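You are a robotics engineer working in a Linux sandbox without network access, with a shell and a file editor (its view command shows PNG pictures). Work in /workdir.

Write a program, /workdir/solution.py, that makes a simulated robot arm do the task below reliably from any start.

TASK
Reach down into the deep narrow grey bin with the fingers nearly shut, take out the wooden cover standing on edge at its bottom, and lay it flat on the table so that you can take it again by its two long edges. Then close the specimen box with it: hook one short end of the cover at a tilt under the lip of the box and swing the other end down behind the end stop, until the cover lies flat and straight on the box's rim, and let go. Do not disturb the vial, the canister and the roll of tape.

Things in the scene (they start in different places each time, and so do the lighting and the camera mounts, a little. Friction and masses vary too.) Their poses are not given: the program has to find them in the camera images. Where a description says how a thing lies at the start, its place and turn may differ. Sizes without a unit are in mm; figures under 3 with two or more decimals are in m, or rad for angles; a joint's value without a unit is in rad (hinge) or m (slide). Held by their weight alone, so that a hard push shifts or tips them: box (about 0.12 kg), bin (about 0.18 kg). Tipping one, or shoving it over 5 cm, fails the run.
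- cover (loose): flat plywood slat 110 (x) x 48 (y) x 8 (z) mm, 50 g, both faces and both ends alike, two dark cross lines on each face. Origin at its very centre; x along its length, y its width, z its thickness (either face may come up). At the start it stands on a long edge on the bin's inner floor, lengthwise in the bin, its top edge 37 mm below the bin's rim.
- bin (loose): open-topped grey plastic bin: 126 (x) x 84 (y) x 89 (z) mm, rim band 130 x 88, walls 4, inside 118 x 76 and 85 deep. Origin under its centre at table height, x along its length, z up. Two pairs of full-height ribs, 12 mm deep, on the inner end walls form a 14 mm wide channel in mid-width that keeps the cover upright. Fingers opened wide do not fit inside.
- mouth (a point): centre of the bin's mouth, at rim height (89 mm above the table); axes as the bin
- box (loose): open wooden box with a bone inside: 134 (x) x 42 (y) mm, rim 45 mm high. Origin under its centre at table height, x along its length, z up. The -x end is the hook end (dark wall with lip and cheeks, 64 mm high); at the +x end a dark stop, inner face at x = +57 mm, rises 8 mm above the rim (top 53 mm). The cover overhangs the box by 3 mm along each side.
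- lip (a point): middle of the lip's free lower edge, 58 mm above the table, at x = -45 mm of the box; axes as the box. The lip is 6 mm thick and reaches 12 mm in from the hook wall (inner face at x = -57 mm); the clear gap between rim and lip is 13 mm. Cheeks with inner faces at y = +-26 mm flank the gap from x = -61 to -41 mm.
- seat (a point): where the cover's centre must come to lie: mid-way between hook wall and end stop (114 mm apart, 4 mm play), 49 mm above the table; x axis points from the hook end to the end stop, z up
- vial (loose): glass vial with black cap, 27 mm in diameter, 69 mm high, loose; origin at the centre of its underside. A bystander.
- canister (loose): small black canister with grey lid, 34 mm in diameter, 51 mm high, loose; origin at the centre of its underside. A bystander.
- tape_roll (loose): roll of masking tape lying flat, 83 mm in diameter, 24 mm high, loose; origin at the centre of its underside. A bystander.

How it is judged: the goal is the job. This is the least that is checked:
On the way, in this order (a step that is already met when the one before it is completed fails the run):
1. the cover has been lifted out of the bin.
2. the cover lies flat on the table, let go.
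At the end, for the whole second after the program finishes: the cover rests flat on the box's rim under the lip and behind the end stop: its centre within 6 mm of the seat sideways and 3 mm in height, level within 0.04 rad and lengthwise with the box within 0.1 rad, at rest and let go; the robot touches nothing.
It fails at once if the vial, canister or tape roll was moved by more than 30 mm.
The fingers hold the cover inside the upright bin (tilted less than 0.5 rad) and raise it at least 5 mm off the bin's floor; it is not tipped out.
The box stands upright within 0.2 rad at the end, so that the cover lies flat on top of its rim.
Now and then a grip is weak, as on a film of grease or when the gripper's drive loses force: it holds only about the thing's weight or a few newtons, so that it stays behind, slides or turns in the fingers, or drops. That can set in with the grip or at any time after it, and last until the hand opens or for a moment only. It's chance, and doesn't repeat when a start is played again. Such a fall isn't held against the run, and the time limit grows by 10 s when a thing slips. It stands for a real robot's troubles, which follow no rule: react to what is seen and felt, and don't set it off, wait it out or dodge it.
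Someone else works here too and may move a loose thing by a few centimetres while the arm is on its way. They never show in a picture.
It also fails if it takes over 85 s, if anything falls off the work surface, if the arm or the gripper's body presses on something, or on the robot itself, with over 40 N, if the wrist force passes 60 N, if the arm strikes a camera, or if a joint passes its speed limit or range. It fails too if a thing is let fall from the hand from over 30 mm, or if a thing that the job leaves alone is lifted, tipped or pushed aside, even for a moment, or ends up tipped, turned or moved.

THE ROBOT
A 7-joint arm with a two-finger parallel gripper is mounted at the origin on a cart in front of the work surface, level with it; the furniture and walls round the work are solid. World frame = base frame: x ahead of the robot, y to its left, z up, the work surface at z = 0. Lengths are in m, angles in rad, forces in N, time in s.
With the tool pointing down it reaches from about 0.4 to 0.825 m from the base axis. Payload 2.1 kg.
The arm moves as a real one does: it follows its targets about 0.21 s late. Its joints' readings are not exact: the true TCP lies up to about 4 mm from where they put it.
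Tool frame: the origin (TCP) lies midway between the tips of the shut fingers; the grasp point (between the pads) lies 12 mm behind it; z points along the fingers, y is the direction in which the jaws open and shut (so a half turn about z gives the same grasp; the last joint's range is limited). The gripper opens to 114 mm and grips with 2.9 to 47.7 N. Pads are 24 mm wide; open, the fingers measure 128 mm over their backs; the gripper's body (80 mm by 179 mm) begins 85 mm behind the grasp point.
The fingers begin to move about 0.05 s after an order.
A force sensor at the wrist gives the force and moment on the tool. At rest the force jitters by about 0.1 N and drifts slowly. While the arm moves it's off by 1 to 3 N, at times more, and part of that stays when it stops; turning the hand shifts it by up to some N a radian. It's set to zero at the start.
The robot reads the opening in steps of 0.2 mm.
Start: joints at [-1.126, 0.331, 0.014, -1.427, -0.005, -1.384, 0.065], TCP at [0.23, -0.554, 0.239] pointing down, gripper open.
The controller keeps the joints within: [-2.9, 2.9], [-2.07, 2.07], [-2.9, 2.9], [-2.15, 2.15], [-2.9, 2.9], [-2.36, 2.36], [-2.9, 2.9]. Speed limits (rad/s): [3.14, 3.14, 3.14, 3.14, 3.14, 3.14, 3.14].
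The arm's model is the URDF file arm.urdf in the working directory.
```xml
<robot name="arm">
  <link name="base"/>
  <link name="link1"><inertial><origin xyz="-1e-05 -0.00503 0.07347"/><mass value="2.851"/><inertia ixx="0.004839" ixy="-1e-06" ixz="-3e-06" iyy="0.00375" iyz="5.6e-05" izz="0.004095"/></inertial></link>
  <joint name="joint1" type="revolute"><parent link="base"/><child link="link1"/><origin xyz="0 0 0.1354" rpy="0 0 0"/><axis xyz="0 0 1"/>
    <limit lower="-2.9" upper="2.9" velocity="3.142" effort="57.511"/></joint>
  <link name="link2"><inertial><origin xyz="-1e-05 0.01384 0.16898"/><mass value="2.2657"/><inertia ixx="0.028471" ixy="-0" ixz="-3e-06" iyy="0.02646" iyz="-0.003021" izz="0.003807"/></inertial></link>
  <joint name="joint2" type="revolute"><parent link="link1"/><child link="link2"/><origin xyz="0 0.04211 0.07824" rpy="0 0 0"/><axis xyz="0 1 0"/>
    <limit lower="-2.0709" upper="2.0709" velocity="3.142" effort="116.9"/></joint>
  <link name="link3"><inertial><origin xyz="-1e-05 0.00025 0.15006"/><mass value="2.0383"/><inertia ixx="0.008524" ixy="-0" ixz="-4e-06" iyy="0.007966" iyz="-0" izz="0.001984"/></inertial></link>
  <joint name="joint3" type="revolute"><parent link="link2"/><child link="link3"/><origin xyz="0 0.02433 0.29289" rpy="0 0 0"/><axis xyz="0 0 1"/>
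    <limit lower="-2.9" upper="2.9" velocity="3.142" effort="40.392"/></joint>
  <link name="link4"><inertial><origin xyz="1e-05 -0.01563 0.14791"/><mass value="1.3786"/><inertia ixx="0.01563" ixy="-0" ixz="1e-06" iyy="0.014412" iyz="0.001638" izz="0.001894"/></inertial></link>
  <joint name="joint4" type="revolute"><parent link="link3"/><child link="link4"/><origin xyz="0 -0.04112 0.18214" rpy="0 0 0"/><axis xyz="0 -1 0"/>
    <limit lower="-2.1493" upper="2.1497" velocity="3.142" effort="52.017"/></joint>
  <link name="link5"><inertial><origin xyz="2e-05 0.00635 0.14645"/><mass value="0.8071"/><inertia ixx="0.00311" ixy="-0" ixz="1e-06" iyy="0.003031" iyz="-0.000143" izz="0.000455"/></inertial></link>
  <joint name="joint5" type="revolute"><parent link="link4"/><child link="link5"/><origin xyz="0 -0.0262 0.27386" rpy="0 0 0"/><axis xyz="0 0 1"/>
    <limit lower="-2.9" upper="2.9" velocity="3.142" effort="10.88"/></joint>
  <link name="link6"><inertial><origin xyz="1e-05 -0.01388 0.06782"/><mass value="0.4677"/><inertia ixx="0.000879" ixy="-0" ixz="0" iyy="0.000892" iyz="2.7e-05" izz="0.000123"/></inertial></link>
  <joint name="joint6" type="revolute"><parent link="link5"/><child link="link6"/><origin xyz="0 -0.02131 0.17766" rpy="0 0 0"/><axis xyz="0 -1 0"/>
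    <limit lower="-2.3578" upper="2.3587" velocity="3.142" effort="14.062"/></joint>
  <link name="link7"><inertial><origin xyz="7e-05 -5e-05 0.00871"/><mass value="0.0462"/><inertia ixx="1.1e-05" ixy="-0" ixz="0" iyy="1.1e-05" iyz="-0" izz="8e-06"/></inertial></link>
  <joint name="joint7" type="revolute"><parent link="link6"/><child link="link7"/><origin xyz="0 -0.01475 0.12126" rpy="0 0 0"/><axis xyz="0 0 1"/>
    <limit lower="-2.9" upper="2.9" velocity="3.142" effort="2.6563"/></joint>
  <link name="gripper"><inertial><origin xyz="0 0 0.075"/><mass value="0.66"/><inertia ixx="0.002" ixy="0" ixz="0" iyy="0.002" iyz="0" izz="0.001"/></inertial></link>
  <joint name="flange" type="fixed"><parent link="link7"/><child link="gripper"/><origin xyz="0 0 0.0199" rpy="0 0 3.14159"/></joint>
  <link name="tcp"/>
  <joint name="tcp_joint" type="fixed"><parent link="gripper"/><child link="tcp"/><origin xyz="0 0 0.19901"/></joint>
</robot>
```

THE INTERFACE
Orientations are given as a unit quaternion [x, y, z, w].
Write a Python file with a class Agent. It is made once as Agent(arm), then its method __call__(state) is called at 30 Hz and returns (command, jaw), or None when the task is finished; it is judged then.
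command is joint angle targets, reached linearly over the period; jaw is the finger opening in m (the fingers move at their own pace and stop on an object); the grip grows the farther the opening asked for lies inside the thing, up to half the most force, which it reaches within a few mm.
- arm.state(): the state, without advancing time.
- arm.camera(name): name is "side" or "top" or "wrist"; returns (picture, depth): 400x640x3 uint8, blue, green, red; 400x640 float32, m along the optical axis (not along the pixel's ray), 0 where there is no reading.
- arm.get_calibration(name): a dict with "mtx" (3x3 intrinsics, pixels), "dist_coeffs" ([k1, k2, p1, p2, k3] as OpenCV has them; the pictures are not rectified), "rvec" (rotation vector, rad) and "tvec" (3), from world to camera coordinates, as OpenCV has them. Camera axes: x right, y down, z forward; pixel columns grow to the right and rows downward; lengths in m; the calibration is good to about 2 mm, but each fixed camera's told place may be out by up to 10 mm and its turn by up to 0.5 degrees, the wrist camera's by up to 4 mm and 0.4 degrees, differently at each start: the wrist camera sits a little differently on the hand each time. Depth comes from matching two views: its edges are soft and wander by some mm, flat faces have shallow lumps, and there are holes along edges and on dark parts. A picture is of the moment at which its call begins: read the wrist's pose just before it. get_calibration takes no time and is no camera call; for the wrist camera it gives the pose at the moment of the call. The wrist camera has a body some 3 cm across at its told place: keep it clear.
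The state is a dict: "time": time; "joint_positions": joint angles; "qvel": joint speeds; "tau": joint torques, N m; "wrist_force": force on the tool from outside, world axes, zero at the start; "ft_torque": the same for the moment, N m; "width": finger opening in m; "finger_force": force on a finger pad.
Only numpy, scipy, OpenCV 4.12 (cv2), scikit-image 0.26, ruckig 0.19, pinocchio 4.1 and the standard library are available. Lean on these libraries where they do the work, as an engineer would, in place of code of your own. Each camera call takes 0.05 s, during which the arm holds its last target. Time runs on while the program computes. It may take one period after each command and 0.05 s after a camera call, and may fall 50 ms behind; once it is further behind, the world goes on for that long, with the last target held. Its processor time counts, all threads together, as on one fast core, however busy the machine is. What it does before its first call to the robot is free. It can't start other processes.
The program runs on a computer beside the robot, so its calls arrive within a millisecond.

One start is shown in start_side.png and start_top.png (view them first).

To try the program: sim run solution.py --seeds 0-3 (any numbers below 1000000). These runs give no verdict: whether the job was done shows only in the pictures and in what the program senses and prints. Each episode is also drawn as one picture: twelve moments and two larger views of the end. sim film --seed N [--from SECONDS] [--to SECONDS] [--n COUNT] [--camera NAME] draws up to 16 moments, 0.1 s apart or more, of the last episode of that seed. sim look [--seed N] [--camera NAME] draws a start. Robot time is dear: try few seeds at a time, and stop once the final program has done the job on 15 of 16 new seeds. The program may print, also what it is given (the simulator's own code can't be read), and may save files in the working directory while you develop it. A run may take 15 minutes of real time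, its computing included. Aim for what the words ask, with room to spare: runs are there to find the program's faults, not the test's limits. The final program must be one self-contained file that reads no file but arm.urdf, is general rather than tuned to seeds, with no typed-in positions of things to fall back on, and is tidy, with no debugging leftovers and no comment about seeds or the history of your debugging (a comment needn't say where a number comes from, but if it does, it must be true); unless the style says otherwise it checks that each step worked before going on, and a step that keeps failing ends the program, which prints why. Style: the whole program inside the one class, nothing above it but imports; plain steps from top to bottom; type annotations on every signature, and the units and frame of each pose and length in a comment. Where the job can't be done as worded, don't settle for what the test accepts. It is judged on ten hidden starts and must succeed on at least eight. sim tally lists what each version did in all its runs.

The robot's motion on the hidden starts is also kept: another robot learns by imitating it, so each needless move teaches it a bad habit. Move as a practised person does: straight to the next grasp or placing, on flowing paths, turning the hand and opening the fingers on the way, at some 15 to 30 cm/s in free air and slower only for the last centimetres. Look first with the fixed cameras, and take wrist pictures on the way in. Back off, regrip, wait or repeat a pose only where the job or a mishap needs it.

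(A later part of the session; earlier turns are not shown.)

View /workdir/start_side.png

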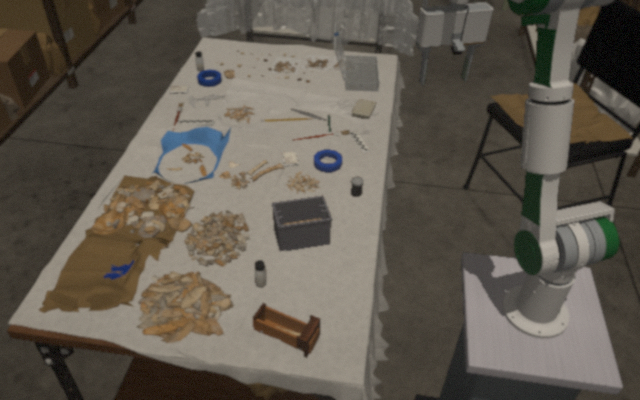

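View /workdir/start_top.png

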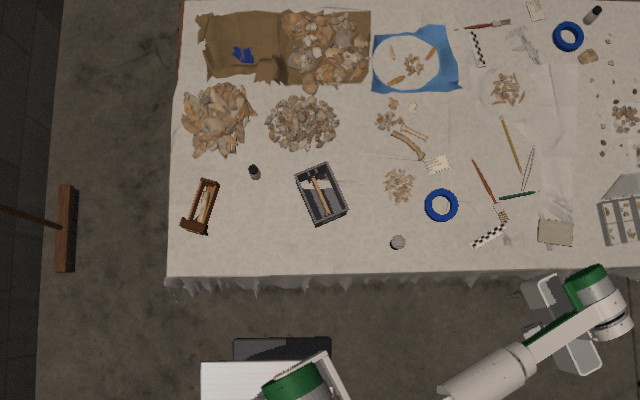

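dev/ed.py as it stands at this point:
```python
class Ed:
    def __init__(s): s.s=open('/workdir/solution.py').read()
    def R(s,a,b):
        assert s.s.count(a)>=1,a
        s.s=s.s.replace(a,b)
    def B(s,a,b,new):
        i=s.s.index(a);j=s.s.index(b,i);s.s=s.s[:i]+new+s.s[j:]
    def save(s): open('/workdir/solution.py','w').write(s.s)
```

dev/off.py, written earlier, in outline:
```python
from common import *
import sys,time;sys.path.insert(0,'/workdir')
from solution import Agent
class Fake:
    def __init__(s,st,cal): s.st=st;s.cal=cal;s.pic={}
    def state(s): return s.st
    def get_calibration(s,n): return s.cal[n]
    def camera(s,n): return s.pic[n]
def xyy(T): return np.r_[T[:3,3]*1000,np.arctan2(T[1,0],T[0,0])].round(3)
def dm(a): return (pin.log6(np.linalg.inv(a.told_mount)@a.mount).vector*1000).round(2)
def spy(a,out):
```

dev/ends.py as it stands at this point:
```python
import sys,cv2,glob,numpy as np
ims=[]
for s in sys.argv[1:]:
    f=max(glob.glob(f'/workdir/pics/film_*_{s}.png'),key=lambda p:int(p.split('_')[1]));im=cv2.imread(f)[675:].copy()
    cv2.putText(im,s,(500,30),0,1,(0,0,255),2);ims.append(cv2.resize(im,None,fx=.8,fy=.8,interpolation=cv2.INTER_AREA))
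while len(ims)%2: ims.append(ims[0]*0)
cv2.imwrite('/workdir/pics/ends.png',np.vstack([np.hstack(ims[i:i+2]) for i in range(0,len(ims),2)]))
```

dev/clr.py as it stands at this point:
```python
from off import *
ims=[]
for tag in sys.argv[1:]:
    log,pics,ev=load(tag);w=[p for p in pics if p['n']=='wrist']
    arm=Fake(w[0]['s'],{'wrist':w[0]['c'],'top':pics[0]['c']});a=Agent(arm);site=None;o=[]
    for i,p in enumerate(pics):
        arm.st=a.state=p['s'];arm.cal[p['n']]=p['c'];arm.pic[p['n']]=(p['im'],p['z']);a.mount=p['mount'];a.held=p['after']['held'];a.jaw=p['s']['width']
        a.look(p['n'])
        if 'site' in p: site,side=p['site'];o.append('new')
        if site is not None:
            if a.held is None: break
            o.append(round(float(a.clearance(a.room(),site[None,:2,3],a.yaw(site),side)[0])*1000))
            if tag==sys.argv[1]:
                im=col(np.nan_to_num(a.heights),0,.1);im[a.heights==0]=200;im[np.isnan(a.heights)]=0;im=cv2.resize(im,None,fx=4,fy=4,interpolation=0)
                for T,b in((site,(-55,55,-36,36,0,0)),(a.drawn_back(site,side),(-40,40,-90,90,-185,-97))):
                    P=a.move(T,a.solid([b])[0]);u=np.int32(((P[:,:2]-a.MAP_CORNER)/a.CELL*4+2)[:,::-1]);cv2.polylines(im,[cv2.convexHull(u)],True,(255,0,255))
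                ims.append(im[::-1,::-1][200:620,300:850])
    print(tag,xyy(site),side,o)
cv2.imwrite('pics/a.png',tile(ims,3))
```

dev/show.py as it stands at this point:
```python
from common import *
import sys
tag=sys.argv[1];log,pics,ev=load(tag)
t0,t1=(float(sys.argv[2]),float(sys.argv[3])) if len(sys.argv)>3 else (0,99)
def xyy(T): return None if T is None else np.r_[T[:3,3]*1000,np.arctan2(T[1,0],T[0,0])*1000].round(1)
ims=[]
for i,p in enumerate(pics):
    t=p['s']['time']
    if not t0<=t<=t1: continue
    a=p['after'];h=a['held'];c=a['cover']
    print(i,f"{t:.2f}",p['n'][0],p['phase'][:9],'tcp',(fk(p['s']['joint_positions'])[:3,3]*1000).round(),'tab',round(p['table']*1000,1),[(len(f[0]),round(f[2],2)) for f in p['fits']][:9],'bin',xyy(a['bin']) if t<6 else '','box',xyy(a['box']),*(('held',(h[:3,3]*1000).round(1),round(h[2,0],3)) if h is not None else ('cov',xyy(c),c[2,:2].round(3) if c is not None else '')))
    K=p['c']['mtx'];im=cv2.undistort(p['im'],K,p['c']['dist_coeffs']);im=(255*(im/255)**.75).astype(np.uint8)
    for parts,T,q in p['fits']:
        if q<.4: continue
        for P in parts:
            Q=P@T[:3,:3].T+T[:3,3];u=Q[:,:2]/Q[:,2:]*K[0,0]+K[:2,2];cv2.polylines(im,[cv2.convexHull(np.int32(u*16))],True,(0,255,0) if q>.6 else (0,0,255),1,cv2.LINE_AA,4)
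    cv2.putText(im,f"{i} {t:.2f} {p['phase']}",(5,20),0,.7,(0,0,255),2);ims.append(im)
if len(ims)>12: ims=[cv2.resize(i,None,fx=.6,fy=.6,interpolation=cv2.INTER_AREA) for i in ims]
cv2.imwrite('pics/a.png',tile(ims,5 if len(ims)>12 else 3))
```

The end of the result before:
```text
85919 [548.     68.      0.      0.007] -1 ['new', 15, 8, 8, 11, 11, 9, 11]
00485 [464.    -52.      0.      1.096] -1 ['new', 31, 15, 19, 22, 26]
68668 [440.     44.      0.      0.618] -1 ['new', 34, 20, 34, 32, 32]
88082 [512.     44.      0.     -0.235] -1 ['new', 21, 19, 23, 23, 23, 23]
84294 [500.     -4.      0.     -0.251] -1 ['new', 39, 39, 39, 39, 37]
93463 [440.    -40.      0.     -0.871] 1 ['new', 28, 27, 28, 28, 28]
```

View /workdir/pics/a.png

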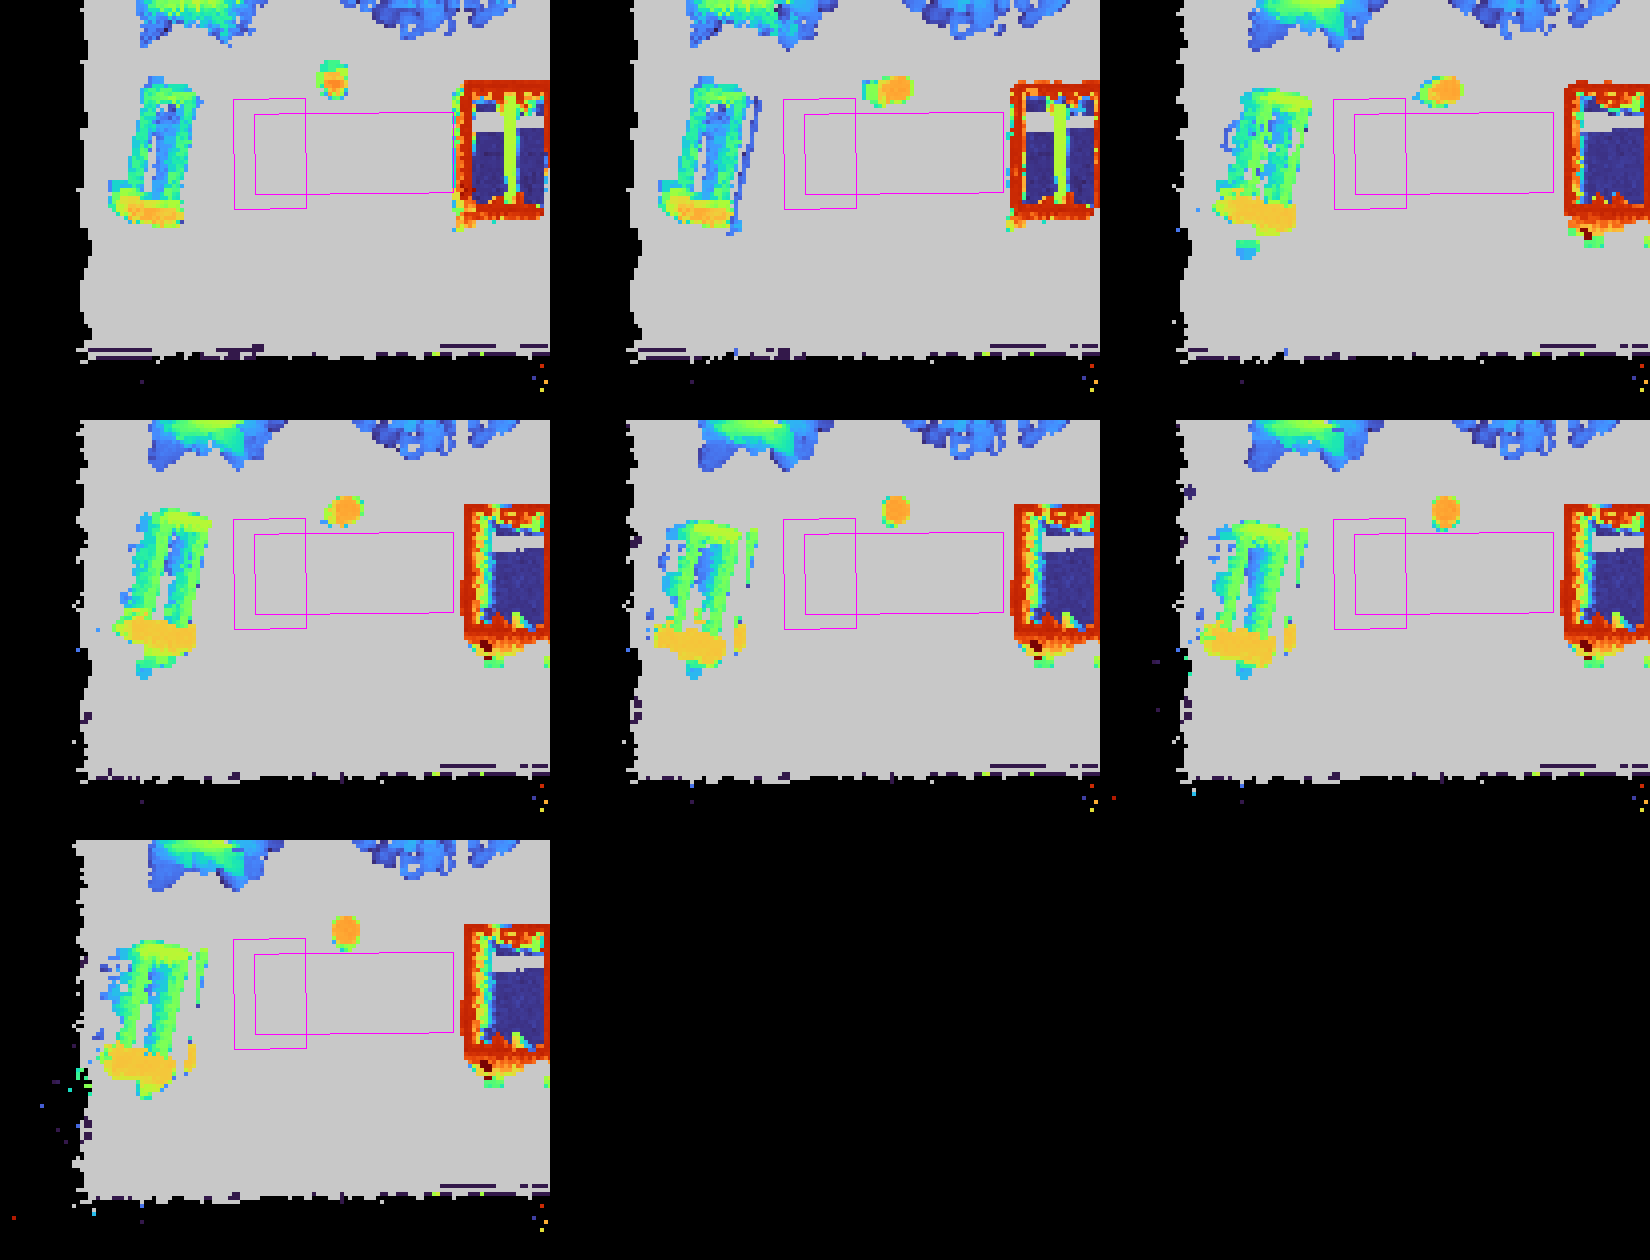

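```bash
cd /workdir && cp solution.py dev/v10.py && python3 - <<'E'
import sys;sys.path.insert(0,'dev')
from ed import Ed
e=Ed()
e.R("and to anything over 1, 2 and 3 tiers high.","and to anything over 1 to 4 tiers high.")
e.R("for tier in (1, 2, 3)]","for tier in (1, 2, 3, 4)]")
e.R("        tiers = np.clip(probes[:, 2] // self.TIER - 1, 0, 3).astype(int)\n",
    "        tiers = np.clip((probes[:, 2] - 0.016) // self.TIER, 0, 4).astype(int)  # what is 16 mm lower may pass under\n")
e.save()
E
cat > dev/sites.py <<'E'
from off import *
import v10
ims=[]
def scenes():
    for tag in '85919 00485 68668 88082 84294 93463 33801 12377 85368 55919'.split():
        yield tag,load(tag)
for tag,(log,pics,ev) in scenes():
    w=[p for p in pics if p['n']=='wrist'];out=[]
    for A in (v10.Agent,Agent):
        arm=Fake(w[0]['s'],{'wrist':w[0]['c'],'top':pics[0]['c']});a=A(arm)
        for p in pics:
            arm.st=a.state=p['s'];arm.cal[p['n']]=p['c'];arm.pic[p['n']]=(p['im'],p['z']);a.mount=p['mount'];a.held=p['after']['held'];a.jaw=p['s']['width'];a.look(p['n'])
            if 'site' in p: break
        a.box=p['after']['box'];a.goal=a.coordinates(a.hand());site,side=a.choose_site()
        h=a.hand()[:2,3];b=a.box[:2,3];s=site[:2,3]
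        out.append((site,side));print(tag,xyy(site),side,'clear',round(float(a.clearance(a.room(),site[None,:2,3],a.yaw(site),side)[0])*1000),'detour',round(1000*(np.linalg.norm(s-h)+np.linalg.norm(s-b)-np.linalg.norm(h-b))),end=' | ')
    print()
    im=col(np.nan_to_num(a.heights),0,.1);im[a.heights==0]=200;im[np.isnan(a.heights)]=0;im=cv2.resize(im,None,fx=3,fy=3,interpolation=0)
    for (site,side),c in zip(out,((255,255,255),(255,0,255))):
        for T,b in((site,(-55,55,-24,24,0,0)),(a.drawn_back(site,side),(-40,40,-90,90,-185,-97))):
            P=a.move(T,a.solid([b])[0]);u=np.int32(((P[:,:2]-a.MAP_CORNER)/a.CELL*3+1)[:,::-1]);cv2.polylines(im,[cv2.convexHull(u)],True,c)
    ims.append(im[::-1,::-1][130:450,270:750])
cv2.imwrite('pics/a.png',tile(ims,4))
E
OPENBLAS_NUM_THREADS=1 python3 dev/sites.py
```

View /workdir/pics/a.png

```text
85919 [476.    -16.      0.     -0.793] 1 clear 32 detour 31 | 85919 [524.     68.      0.      0.007] -1 clear 25 detour 4 | 
00485 [464.    -52.      0.      1.096] -1 clear 31 detour 16 | 00485 [476.    -52.      0.      1.096] -1 clear 30 detour 9 | 
68668 [452.     32.      0.      0.618] -1 clear 34 detour 28 | 68668 [452.     32.      0.      0.618] -1 clear 34 detour 28 | 
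88082 [512.     44.      0.     -0.235] -1 clear 21 detour 1 | 88082 [500.    -28.      0.     -0.235] 1 clear 25 detour 3 | 
84294 [500.     -4.      0.     -0.251] -1 clear 39 detour 0 | 84294 [ 476.    -112.       0.      -0.251] 1 clear 46 detour 0 | 
93463 [440.    -40.      0.     -0.871] 1 clear 28 detour 37 | 93463 [524.     32.      0.     -0.271] -1 clear 23 detour 1 | 
33801 [440.    -64.      0.     -0.682] 1 clear 24 detour 50 | 33801 [452.     32.      0.      0.118] -1 clear 34 detour 51 | 
12377 [524.     -4.      0.      0.642] -1 clear 34 detour 8 | 12377 [512.     20.      0.      0.642] -1 clear 32 detour 3 | 
85368 [500.     32.      0.     -0.269] -1 clear 24 detour 0 | 85368 [500.     32.      0.     -0.269] -1 clear 27 detour 0 | 
55919 [ 524.    -232.       0.      -0.212] -1 clear 22 detour 201 | 55919 [ 500.    -232.       0.      -0.012] -1 clear 23 detour 196 |
```

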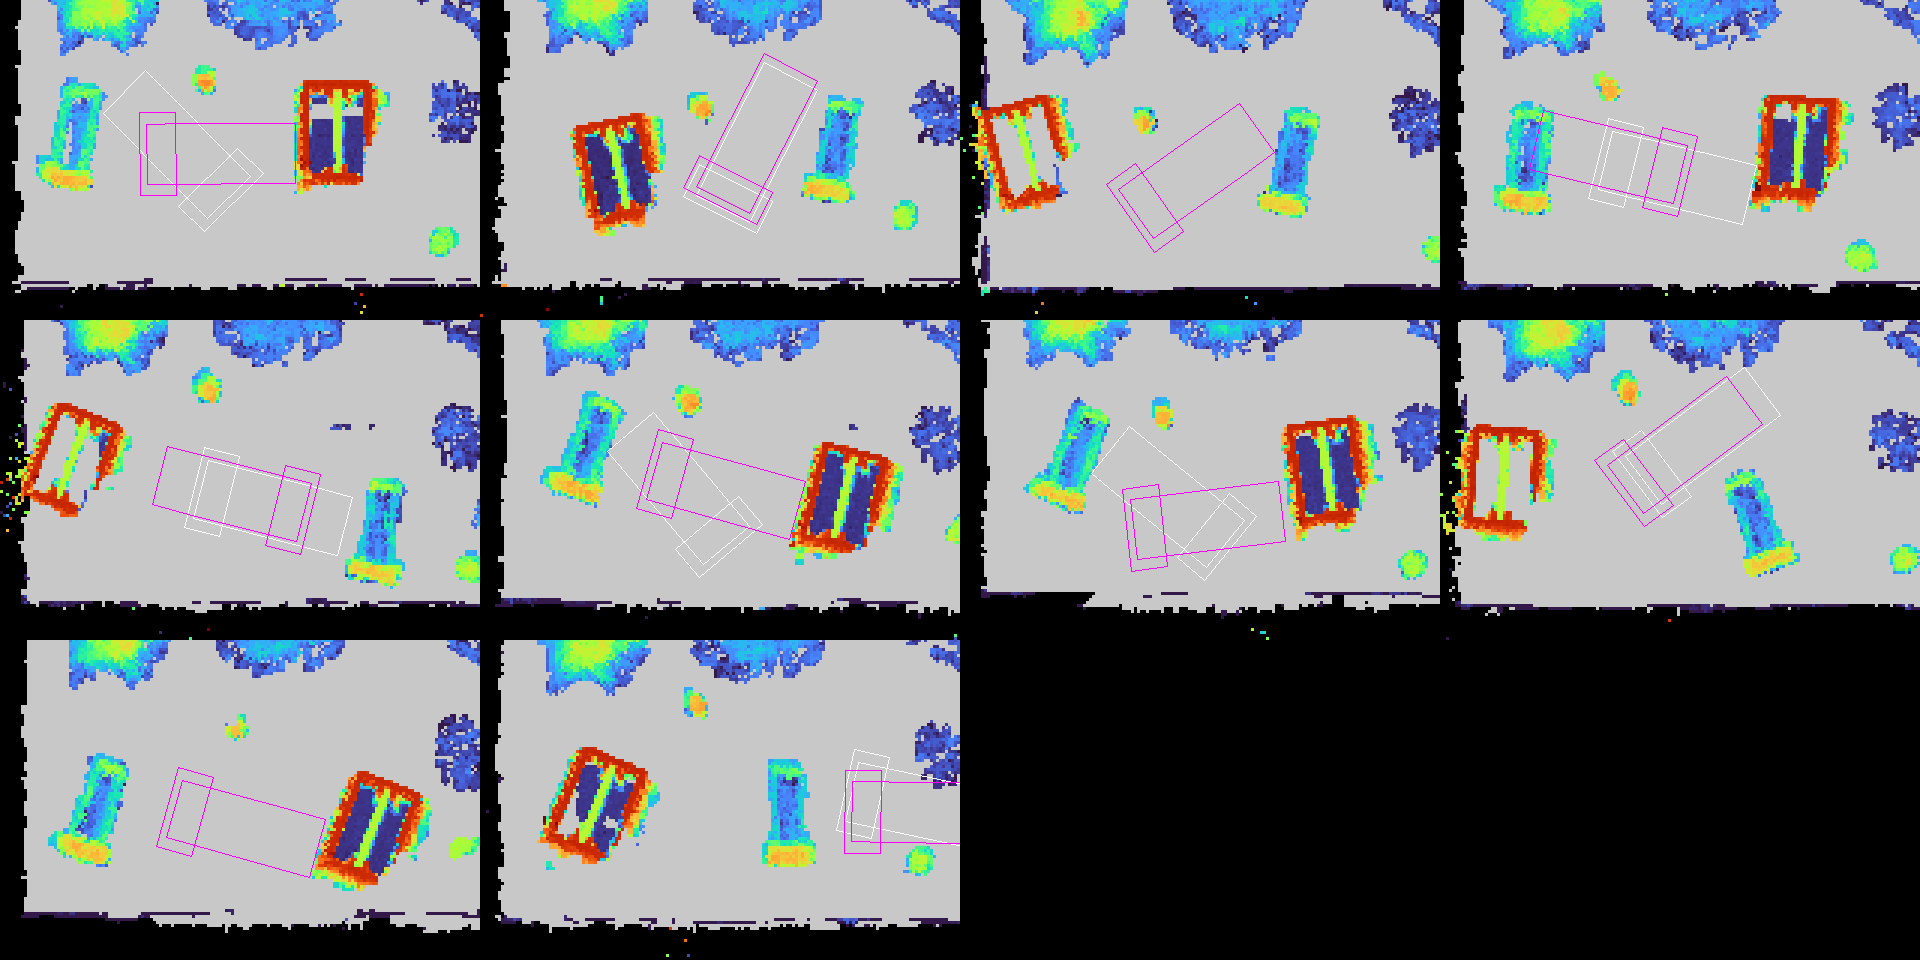

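```bash
cd /workdir && python3 -m pyflakes solution.py; awk '{ if (length($0)>120) print FNR": "$0 }' solution.py; md5sum solution.py; sim run solution.py --seeds 400-403 | grep -v drawn; python3 dev/ends.py 400 401 402 403; sim tally | tail -1
```

View /workdir/pics/ends.png

```text
ade9847fa30858ae900c4ce7a778fa88  solution.py
seed 400: ran (17.18 s)
  peaks (forces smoothed over 0.04 s; joint_speed as a share of its limit): {'wrist_N': 1.45, 'joint_speed': 0.44}
  printed:
    The box is closed.
seed 401: ran (16.7 s, 0.15 s of it while the program computed)
  peaks (forces smoothed over 0.04 s; joint_speed as a share of its limit): {'wrist_N': 1.23, 'joint_speed': 0.46}; upsets: ['box was moved 19 mm at 6.2 s']
  printed:
    The box is closed.
seed 402: ran (17.75 s, 0.12 s of it while the program computed)
  peaks (forces smoothed over 0.04 s; joint_speed as a share of its limit): {'wrist_N': 2.15, 'joint_speed': 0.68}; upsets: ['box was moved 20 mm at 2.1 s']
  printed:
    The box is closed.
seed 403: ran (18.07 s, 0.1 s of it while the program computed)
  peaks (forces smoothed over 0.04 s; joint_speed as a share of its limit): {'wrist_N': 1.63, 'joint_speed': 0.55}; upsets: ['box was moved 28 mm at 7.0 s']
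  printed:
    The box is closed.
4 run
version 16, solution.py as it stands: 4 runs, on seeds 400-403; peak wrist force 2 N, highest fall 1 mm, largest shift of a thing to be left alone 0 mm
```

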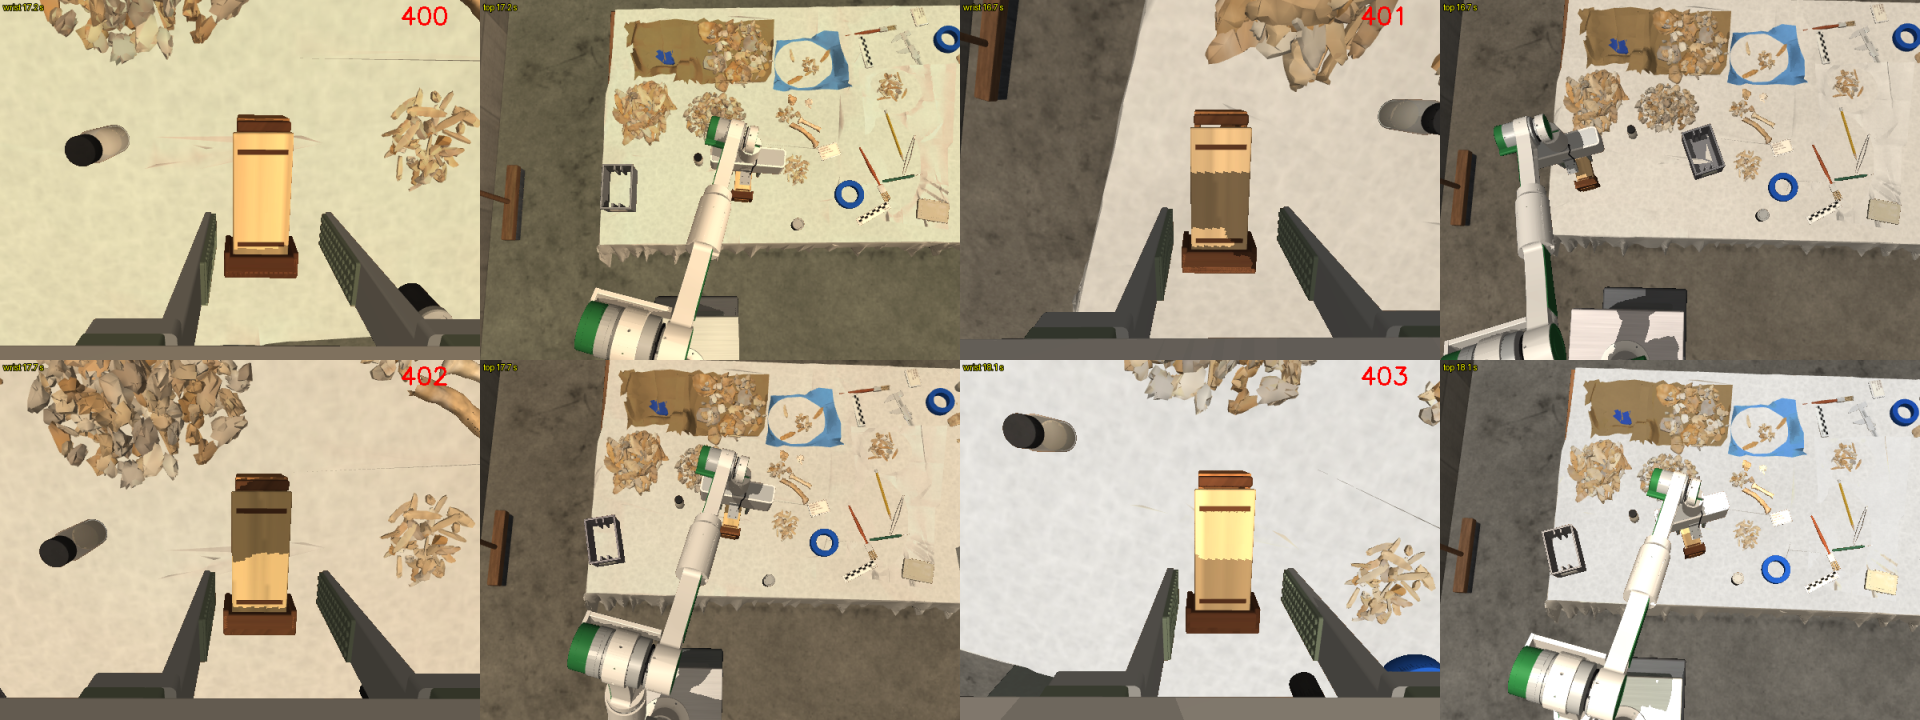

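```bash
cd /workdir && sim run solution.py --seeds 404-407 | grep -v drawn; python3 dev/ends.py 404 405 406 407; sim tally | tail -1
```

View /workdir/pics/ends.png

```text
seed 404: ran (17.57 s, 0.06 s of it while the program computed)
  peaks (forces smoothed over 0.04 s; joint_speed as a share of its limit): {'wrist_N': 2.54, 'joint_speed': 0.49}; upsets: ['box was moved 27 mm at 5.9 s']
  printed:
    6.1 s, lay_out: things have shifted at close quarters
    The box is closed.
seed 405: ran (17.34 s, 0.11 s of it while the program computed)
  peaks (forces smoothed over 0.04 s; joint_speed as a share of its limit): {'wrist_N': 1.69, 'joint_speed': 0.5}
  printed:
    The box is closed.
seed 406: ran (16.47 s)
  peaks (forces smoothed over 0.04 s; joint_speed as a share of its limit): {'wrist_N': 1.75, 'joint_speed': 0.47}
  printed:
    The box is closed.
seed 407: ran (16.06 s, 0.09 s of it while the program computed)
  peaks (forces smoothed over 0.04 s; joint_speed as a share of its limit): {'wrist_N': 1.5, 'joint_speed': 0.5}
  printed:
    The box is closed.
4 run
version 16, solution.py as it stands: 8 runs, on seeds 400-407; peak wrist force 2 N, highest fall 1 mm, largest shift of a thing to be left alone 0 mm
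```

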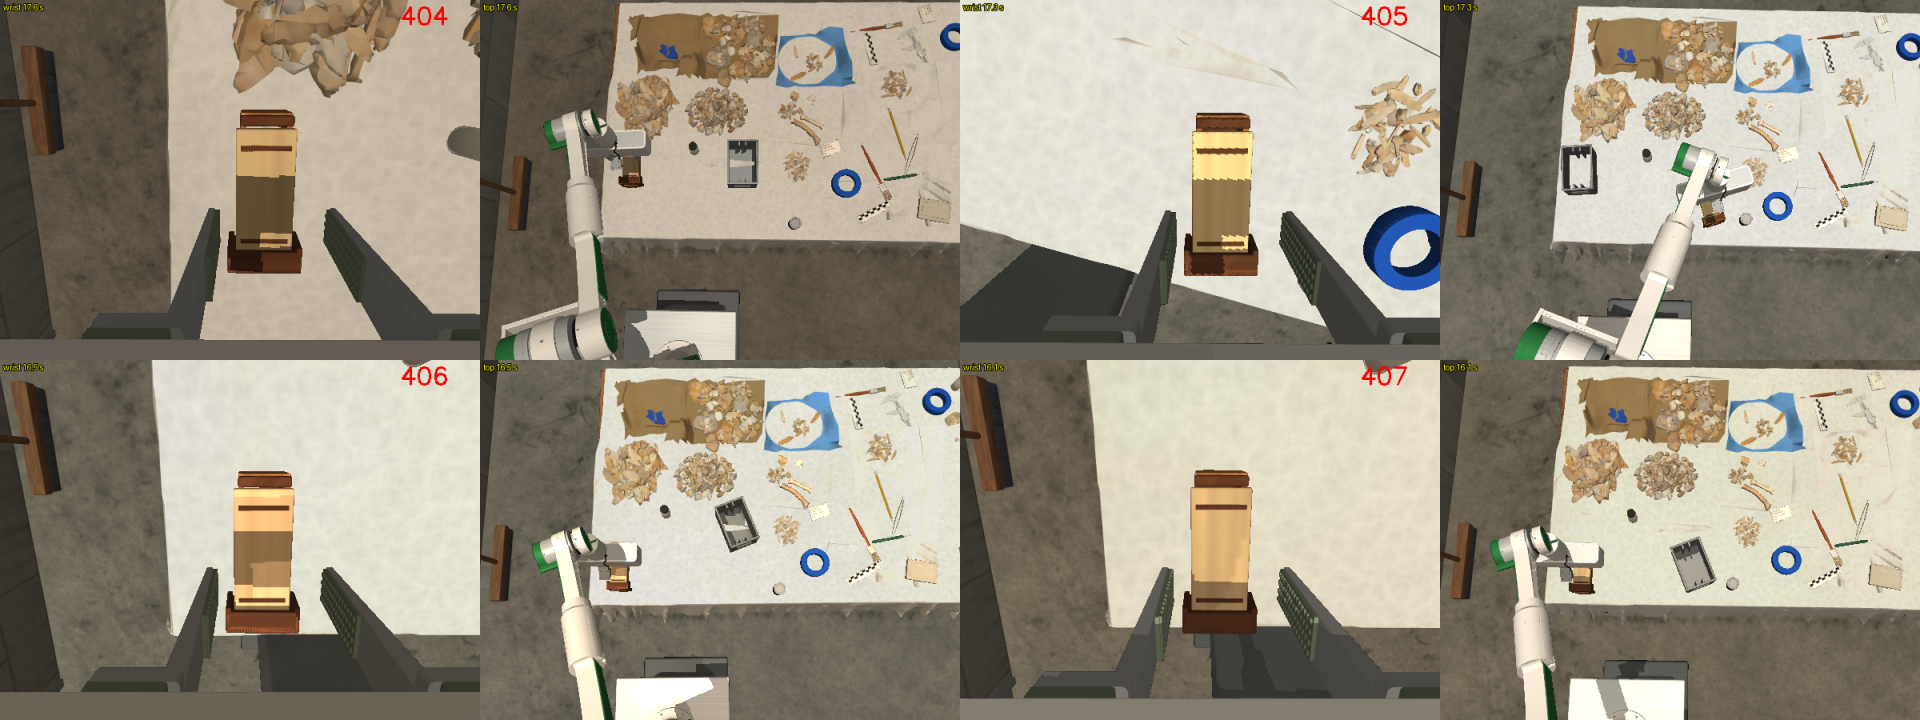

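```bash
cd /workdir && sim run solution.py --seeds 408-411 | grep -v drawn; python3 dev/ends.py 408 409 410 411; sim tally | tail -1
```

View /workdir/pics/ends.png

```text
seed 408: ran (32.12 s, 0.08 s of it while the program computed)
  peaks (forces smoothed over 0.04 s; joint_speed as a share of its limit): {'wrist_N': 2.9, 'joint_speed': 0.63}; upsets: ['box was moved 26 mm at 2.5 s']
  printed:
    6.0 s, lay_out: things have shifted at close quarters
    12.8 s, close_box: the fingers did not close on the cover
    17.4 s, close_box: the fingers did not close on the cover
    21.9 s, close_box: the fingers did not close on the cover
    26.3 s, close_box: the fingers did not close on the cover
    30.8 s, close_box: the fingers did not close on the cover
    Giving up: close_box failed 5 times, last because the fingers did not close on the cover.
seed 409: ran (16.07 s, 0.07 s of it while the program computed)
  peaks (forces smoothed over 0.04 s; joint_speed as a share of its limit): {'wrist_N': 1.34, 'joint_speed': 0.48}
  printed:
    The box is closed.
seed 410: ran (16.37 s, 0.15 s of it while the program computed)
  peaks (forces smoothed over 0.04 s; joint_speed as a share of its limit): {'wrist_N': 2.01, 'joint_speed': 0.37}
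  printed:
    The box is closed.
seed 411: ran (17.8 s, 0.08 s of it while the program computed)
  peaks (forces smoothed over 0.04 s; joint_speed as a share of its limit): {'wrist_N': 1.4, 'joint_speed': 0.56}; upsets: ['box was moved 29 mm at 7.1 s']
  printed:
    The box is closed.
4 run
version 16, solution.py as it stands: 12 runs, on seeds 400-411; peak wrist force 3 N, highest fall 1 mm, largest shift of a thing to be left alone 1 mm
```

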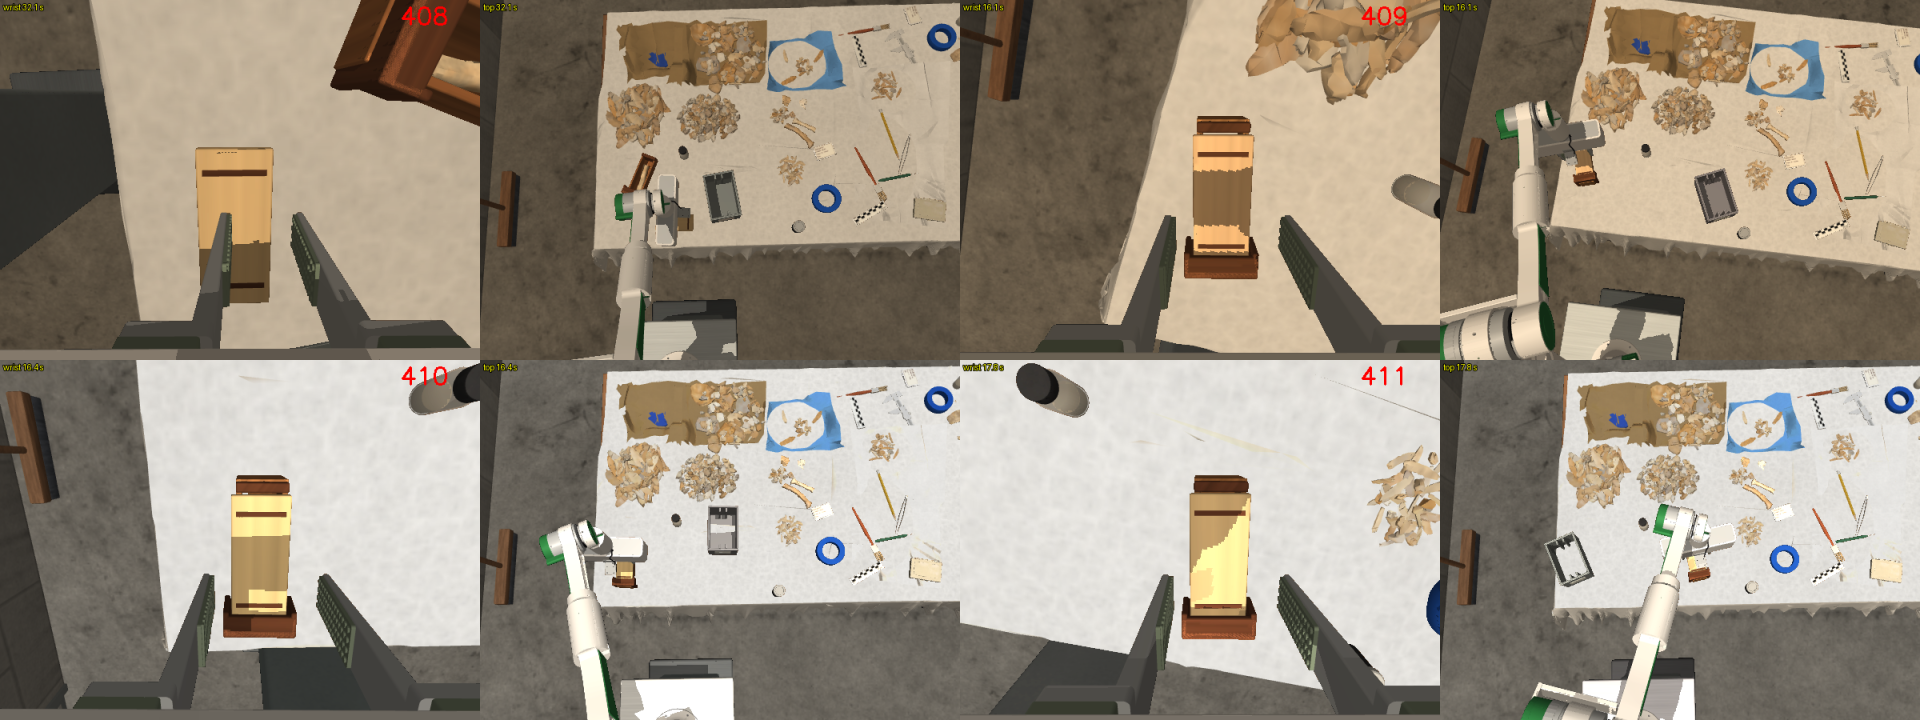

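```bash
cd /workdir && python3 - <<'E'
import sys;sys.path.insert(0,'dev')
from off import *
log,pics,ev=load('00485');w=[p for p in pics if p['n']=='wrist']
arm=Fake(log[0][0],{'wrist':w[0]['c']});a=Agent(arm)
for z in (0,.04,.145):
  for r in (.38,.39,.40,.41,.42,.43,.44,.45,.46):
    q=a.joints.copy();c0=a.coordinates(a.forward(q));c=np.array([r,0.03,z,1.3,0,0])
    for s in np.r_[np.linspace(0,1,100),np.ones(60)]: q=a.inverse(c0+(c-c0)*s,q)
    print(z,r,((a.coordinates(a.forward(q))-c)*1000).round(1),q.round(2))
E
sed 's/TRIES = 5 /TRIES = 2 /' solution.py | cat - dev/hook.py > dev/traced.py; sim run dev/traced.py --seeds 408
```

```text
0 0.38 [  74.1   13.5   37.8    4.8  -48.2 -102.7] [ 0.28  0.2  -0.11 -2.12  0.03 -0.72 -1.15]
0 0.39 [ 61.2  10.8  30.6   3.4 -39.4 -84.6] [ 0.25  0.21 -0.09 -2.12  0.03 -0.72 -1.16]
0 0.4 [ 48.2   8.3  23.7   2.2 -30.7 -66.5] [ 0.23  0.22 -0.07 -2.12  0.02 -0.73 -1.16]
0 0.41 [ 35.    5.8  16.9   1.2 -22.1 -48.3] [ 0.21  0.24 -0.05 -2.12  0.02 -0.73 -1.15]
0 0.42 [ 21.8   3.5  10.4   0.5 -13.7 -30. ] [ 0.19  0.25 -0.03 -2.12  0.01 -0.74 -1.15]
0 0.43 [  8.4   1.3   4.    0.1  -5.3 -11.6] [ 0.17  0.27 -0.01 -2.12  0.   -0.74 -1.15]
0 0.44 [ 0.  0.  0.  0. -0.  0.] [ 0.15  0.28  0.   -2.11 -0.   -0.75 -1.15]
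0 0.45 [ 0.  0. -0.  0.  0.  0.] [ 0.15  0.3   0.   -2.09 -0.   -0.76 -1.15]
0 0.46 [ 0.  0. -0.  0. -0. -0.] [ 0.14  0.31  0.   -2.06 -0.   -0.77 -1.15]
0.04 0.38 [ 52.9   9.5  30.5   2.1 -36.4 -76.8] [ 0.25  0.11 -0.08 -2.12  0.01 -0.83 -1.14]
0.04 0.39 [ 40.7   7.1  23.    1.3 -27.7 -59. ] [ 0.23  0.13 -0.06 -2.12  0.01 -0.83 -1.14]
0.04 0.4 [ 28.4   4.8  15.8   0.7 -19.1 -41.1] [ 0.21  0.14 -0.04 -2.12  0.01 -0.83 -1.14]
0.04 0.41 [ 16.    2.6   8.7   0.2 -10.6 -23. ] [ 0.18  0.16 -0.02 -2.12  0.   -0.84 -1.14]
0.04 0.42 [ 3.4  0.5  1.8  0.  -2.2 -4.8] [ 0.16  0.18 -0.   -2.12  0.   -0.84 -1.14]
0.04 0.43 [-0.  0.  0.  0. -0.  0.] [ 0.15  0.19  0.   -2.1  -0.   -0.85 -1.14]
0.04 0.44 [-0. -0. -0.  0.  0.  0.] [ 0.15  0.21  0.   -2.08 -0.   -0.85 -1.15]
0.04 0.45 [ 0.  0. -0.  0.  0.  0.] [ 0.15  0.23  0.   -2.06 -0.   -0.86 -1.15]
0.04 0.46 [-0. -0. -0.  0.  0.  0.] [ 0.14  0.25  0.   -2.03 -0.   -0.86 -1.15]
0.145 0.38 [ 0. -0.  0.  0. -0. -0.] [ 0.17 -0.05  0.   -2.09  0.   -1.1  -1.12]
0.145 0.39 [ 0. -0.  0.  0. -0.  0.] [ 0.17 -0.03  0.   -2.07  0.   -1.1  -1.13]
0.145 0.4 [-0. -0. -0.  0.  0.  0.] [ 0.17 -0.01  0.   -2.05  0.   -1.1  -1.13]
0.145 0.41 [ 0. -0.  0.  0.  0.  0.] [ 0.16  0.01  0.   -2.03 -0.   -1.1  -1.14]
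0.145 0.42 [ 0.  0. -0.  0. -0. -0.] [ 0.16  0.03  0.   -2.   -0.   -1.1  -1.14]
0.145 0.43 [ 0.  0. -0.  0.  0.  0.] [ 0.15  0.05  0.   -1.98 -0.   -1.11 -1.14]
0.145 0.44 [-0.  0.  0.  0. -0.  0.] [ 0.15  0.08  0.   -1.96 -0.   -1.11 -1.15]
0.145 0.45 [ 0.  0. -0.  0. -0.  0.] [ 0.15  0.1   0.   -1.94 -0.   -1.11 -1.15]
0.145 0.46 [-0.  0.  0.  0.  0.  0.] [ 0.14  0.12  0.   -1.92 -0.   -1.11 -1.15]
seed 408: ran (17.31 s, 0.09 s of it while the program computed)
  peaks (forces smoothed over 0.04 s; joint_speed as a share of its limit): {'wrist_N': 5.39, 'joint_speed': 0.58}; upsets: ['box was moved 26 mm at 2.6 s']
  printed:
    6.0 s, lay_out: things have shifted at close quarters
    11.6 s, close_box: the fingers did not close on the cover
    16.0 s, close_box: the fingers did not close on the cover
    Giving up: close_box failed 2 times, last because the fingers did not close on the cover.
    73915 0.0:take_cover 3.9:lay_down 3.9:lift 6.0:recover 6.3:lift 6.8:lay_down 6.8:lift 9.9:take_cover 11.6:recover 13.7:take_cover
    seat mm [ -94.4 -109.9  -44.8] tilt [0. 0.] yaw -0.29 mount [ 3.1 -1.7 -0.6  0.4  1.1  0. ]
seed 408 drawn, picture: /workdir/pics/film_68_408.png
1 run
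```

```bash
cd /workdir && cat > dev/sv.py <<'E'

Base = Agent
class Agent(Base):
    def job(s):
        s.survey()
        print('POSE',*[round(v,3) for T in (s.bin,s.box) for v in (T[0,3],T[1,3],np.hypot(*T[:2,3]),s.yaw(T))])
        return
        yield
E
cat solution.py dev/sv.py > dev/survey.py; sim run dev/survey.py --seeds 500-531 > dev/survey.out; grep -E 'POSE|Error|error' dev/survey.out; python3 dev/clr.py 73915; python3 dev/show.py 73915 3 7 | cut -c1-220; python3 dev/clr.py 73915
```

View /workdir/pics/a.png

```text
    POSE 0.532 0.196 0.567 0.2 0.524 -0.152 0.546 -0.042
    POSE 0.532 -0.208 0.571 0.1 0.532 0.156 0.554 0.058
    POSE 0.464 0.112 0.477 0.3 0.54 -0.196 0.574 -0.042
    POSE 0.556 0.16 0.579 3.1 0.576 -0.2 0.61 -0.042
    POSE 0.504 0.148 0.525 0.3 0.568 -0.188 0.598 0.158
    POSE 0.564 0.148 0.583 2.9 0.58 -0.144 0.598 0.358
    POSE 0.484 -0.184 0.518 2.9 0.548 0.128 0.563 -0.142
    POSE 0.472 -0.228 0.524 2.8 0.5 0.156 0.524 -0.042
    POSE 0.556 0.164 0.58 0.1 0.464 -0.152 0.488 -0.242
    POSE 0.508 0.204 0.547 2.9 0.576 -0.18 0.603 0.158
    POSE 0.496 -0.204 0.536 0.3 0.548 0.184 0.578 -0.042
    POSE 0.564 -0.18 0.592 2.7 0.512 0.116 0.525 0.358
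    POSE 0.468 -0.22 0.517 3.0 0.484 0.152 0.507 -0.242
    POSE 0.564 0.144 0.582 3.1 0.476 -0.144 0.497 -0.042
    POSE 0.548 -0.132 0.564 2.9 0.54 0.152 0.561 -0.142
    POSE 0.54 0.108 0.551 2.9 0.588 -0.232 0.632 0.358
    POSE 0.524 0.176 0.553 0.1 0.532 -0.184 0.563 -0.042
    POSE 0.548 0.176 0.576 2.9 0.556 -0.168 0.581 -0.242
    POSE 0.528 -0.148 0.548 0.1 0.472 0.164 0.5 0.158
    POSE 0.452 -0.132 0.471 2.7 0.524 0.092 0.532 -0.042
    POSE 0.544 -0.168 0.569 3.1 0.464 0.164 0.492 -0.142
    POSE 0.552 0.116 0.564 2.8 0.588 -0.2 0.621 -0.342
    POSE 0.516 0.144 0.536 2.8 0.568 -0.232 0.614 -0.242
    POSE 0.48 0.216 0.526 0.3 0.568 -0.172 0.593 0.058
    POSE 0.504 0.152 0.526 0.1 0.54 -0.188 0.572 -0.242
    POSE 0.54 0.16 0.563 0.1 0.476 -0.14 0.496 -0.342
    POSE 0.568 -0.16 0.59 0.3 0.524 0.112 0.536 0.358
    POSE 0.544 0.168 0.569 0.3 0.488 -0.18 0.52 0.058
    POSE 0.556 -0.148 0.575 3.1 0.516 0.164 0.541 -0.242
    POSE 0.6 -0.184 0.628 0.2 0.488 0.184 0.522 -0.242
    POSE 0.52 0.092 0.528 2.8 0.476 -0.172 0.506 0.058
    POSE 0.48 -0.216 0.526 0.1 0.488 0.176 0.519 0.258
73915 [428.     32.      0.     -0.077] 1 ['new', 19, 15, 13, 11, 'new', 15, 9, 'new', 15, 15, 15]
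7 3.17 w take_cove tcp [ 482. -131.   72.] tab -1.8 [(4, 0.17), (2, 0.97), (1, 0.91), (6, 1.0)] bin [ 488.6 -130.3   -2.6  163. ] box [ 556.7  102.4   -1.2 -384.2] cov [ 483.3 -130.2   26.   163.5] [-0.  1.]
8 3.92 t lay_down tcp [ 484. -130.   29.] tab -1.8 [] bin [ 488.6 -130.3   -2.6  163. ] box [ 556.7  102.4   -1.2 -384.2] held [-0.7  0.   2.8] 0.001
9 5.04 w lift tcp [ 484. -124.  136.] tab -1.8 [(1, 0.99), (6, 1.0)] bin [ 488.6 -130.3   -2.6  163. ] box [ 556.7  102.4   -1.2 -382.9] held [ 2.9 -0.2  3.1] -0.02
10 5.33 w lift tcp [474. -74. 139.] tab -1.7 [(1, 0.99), (6, 1.0)] bin [ 488.6 -130.3   -2.6  163. ] box [ 557.1  102.5   -1.8 -382.8] held [ 3.  -0.2  3.3] -0.018
11 5.67 w lift tcp [458.   1. 136.] tab -1.3 [(1, 0.98), (6, 1.0)] bin [ 488.6 -130.3   -2.6  163. ] box [ 557.6  102.7   -1.6 -382.6] held [ 3.  -0.3  3.4] -0.02
12 6.03 w lift tcp [454.  22. 103.] tab -1.1 [(1, 0.99), (6, 0.96)] bin  box [ 557.5  103.1   -1.2 -385.2] held [ 3.  -0.2  3.1] -0.019
13 6.78 w lift tcp [455.  22. 118.] tab -1.1 [(1, 1.0), (6, 0.97)] bin  box [ 557.5  103.    -1.3 -384.6] held [ 2.9 -0.2  3.4] -0.021
14 6.83 t lay_down tcp [455.  22. 121.] tab -1.1 [] bin  box [ 557.5  103.    -1.3 -384.6] held [ 2.9 -0.2  3.4] -0.021
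73915 [428.     32.      0.     -0.077] 1 ['new', 19, 15, 13, 11, 'new', 15, 9, 'new', 15, 15, 15]
```

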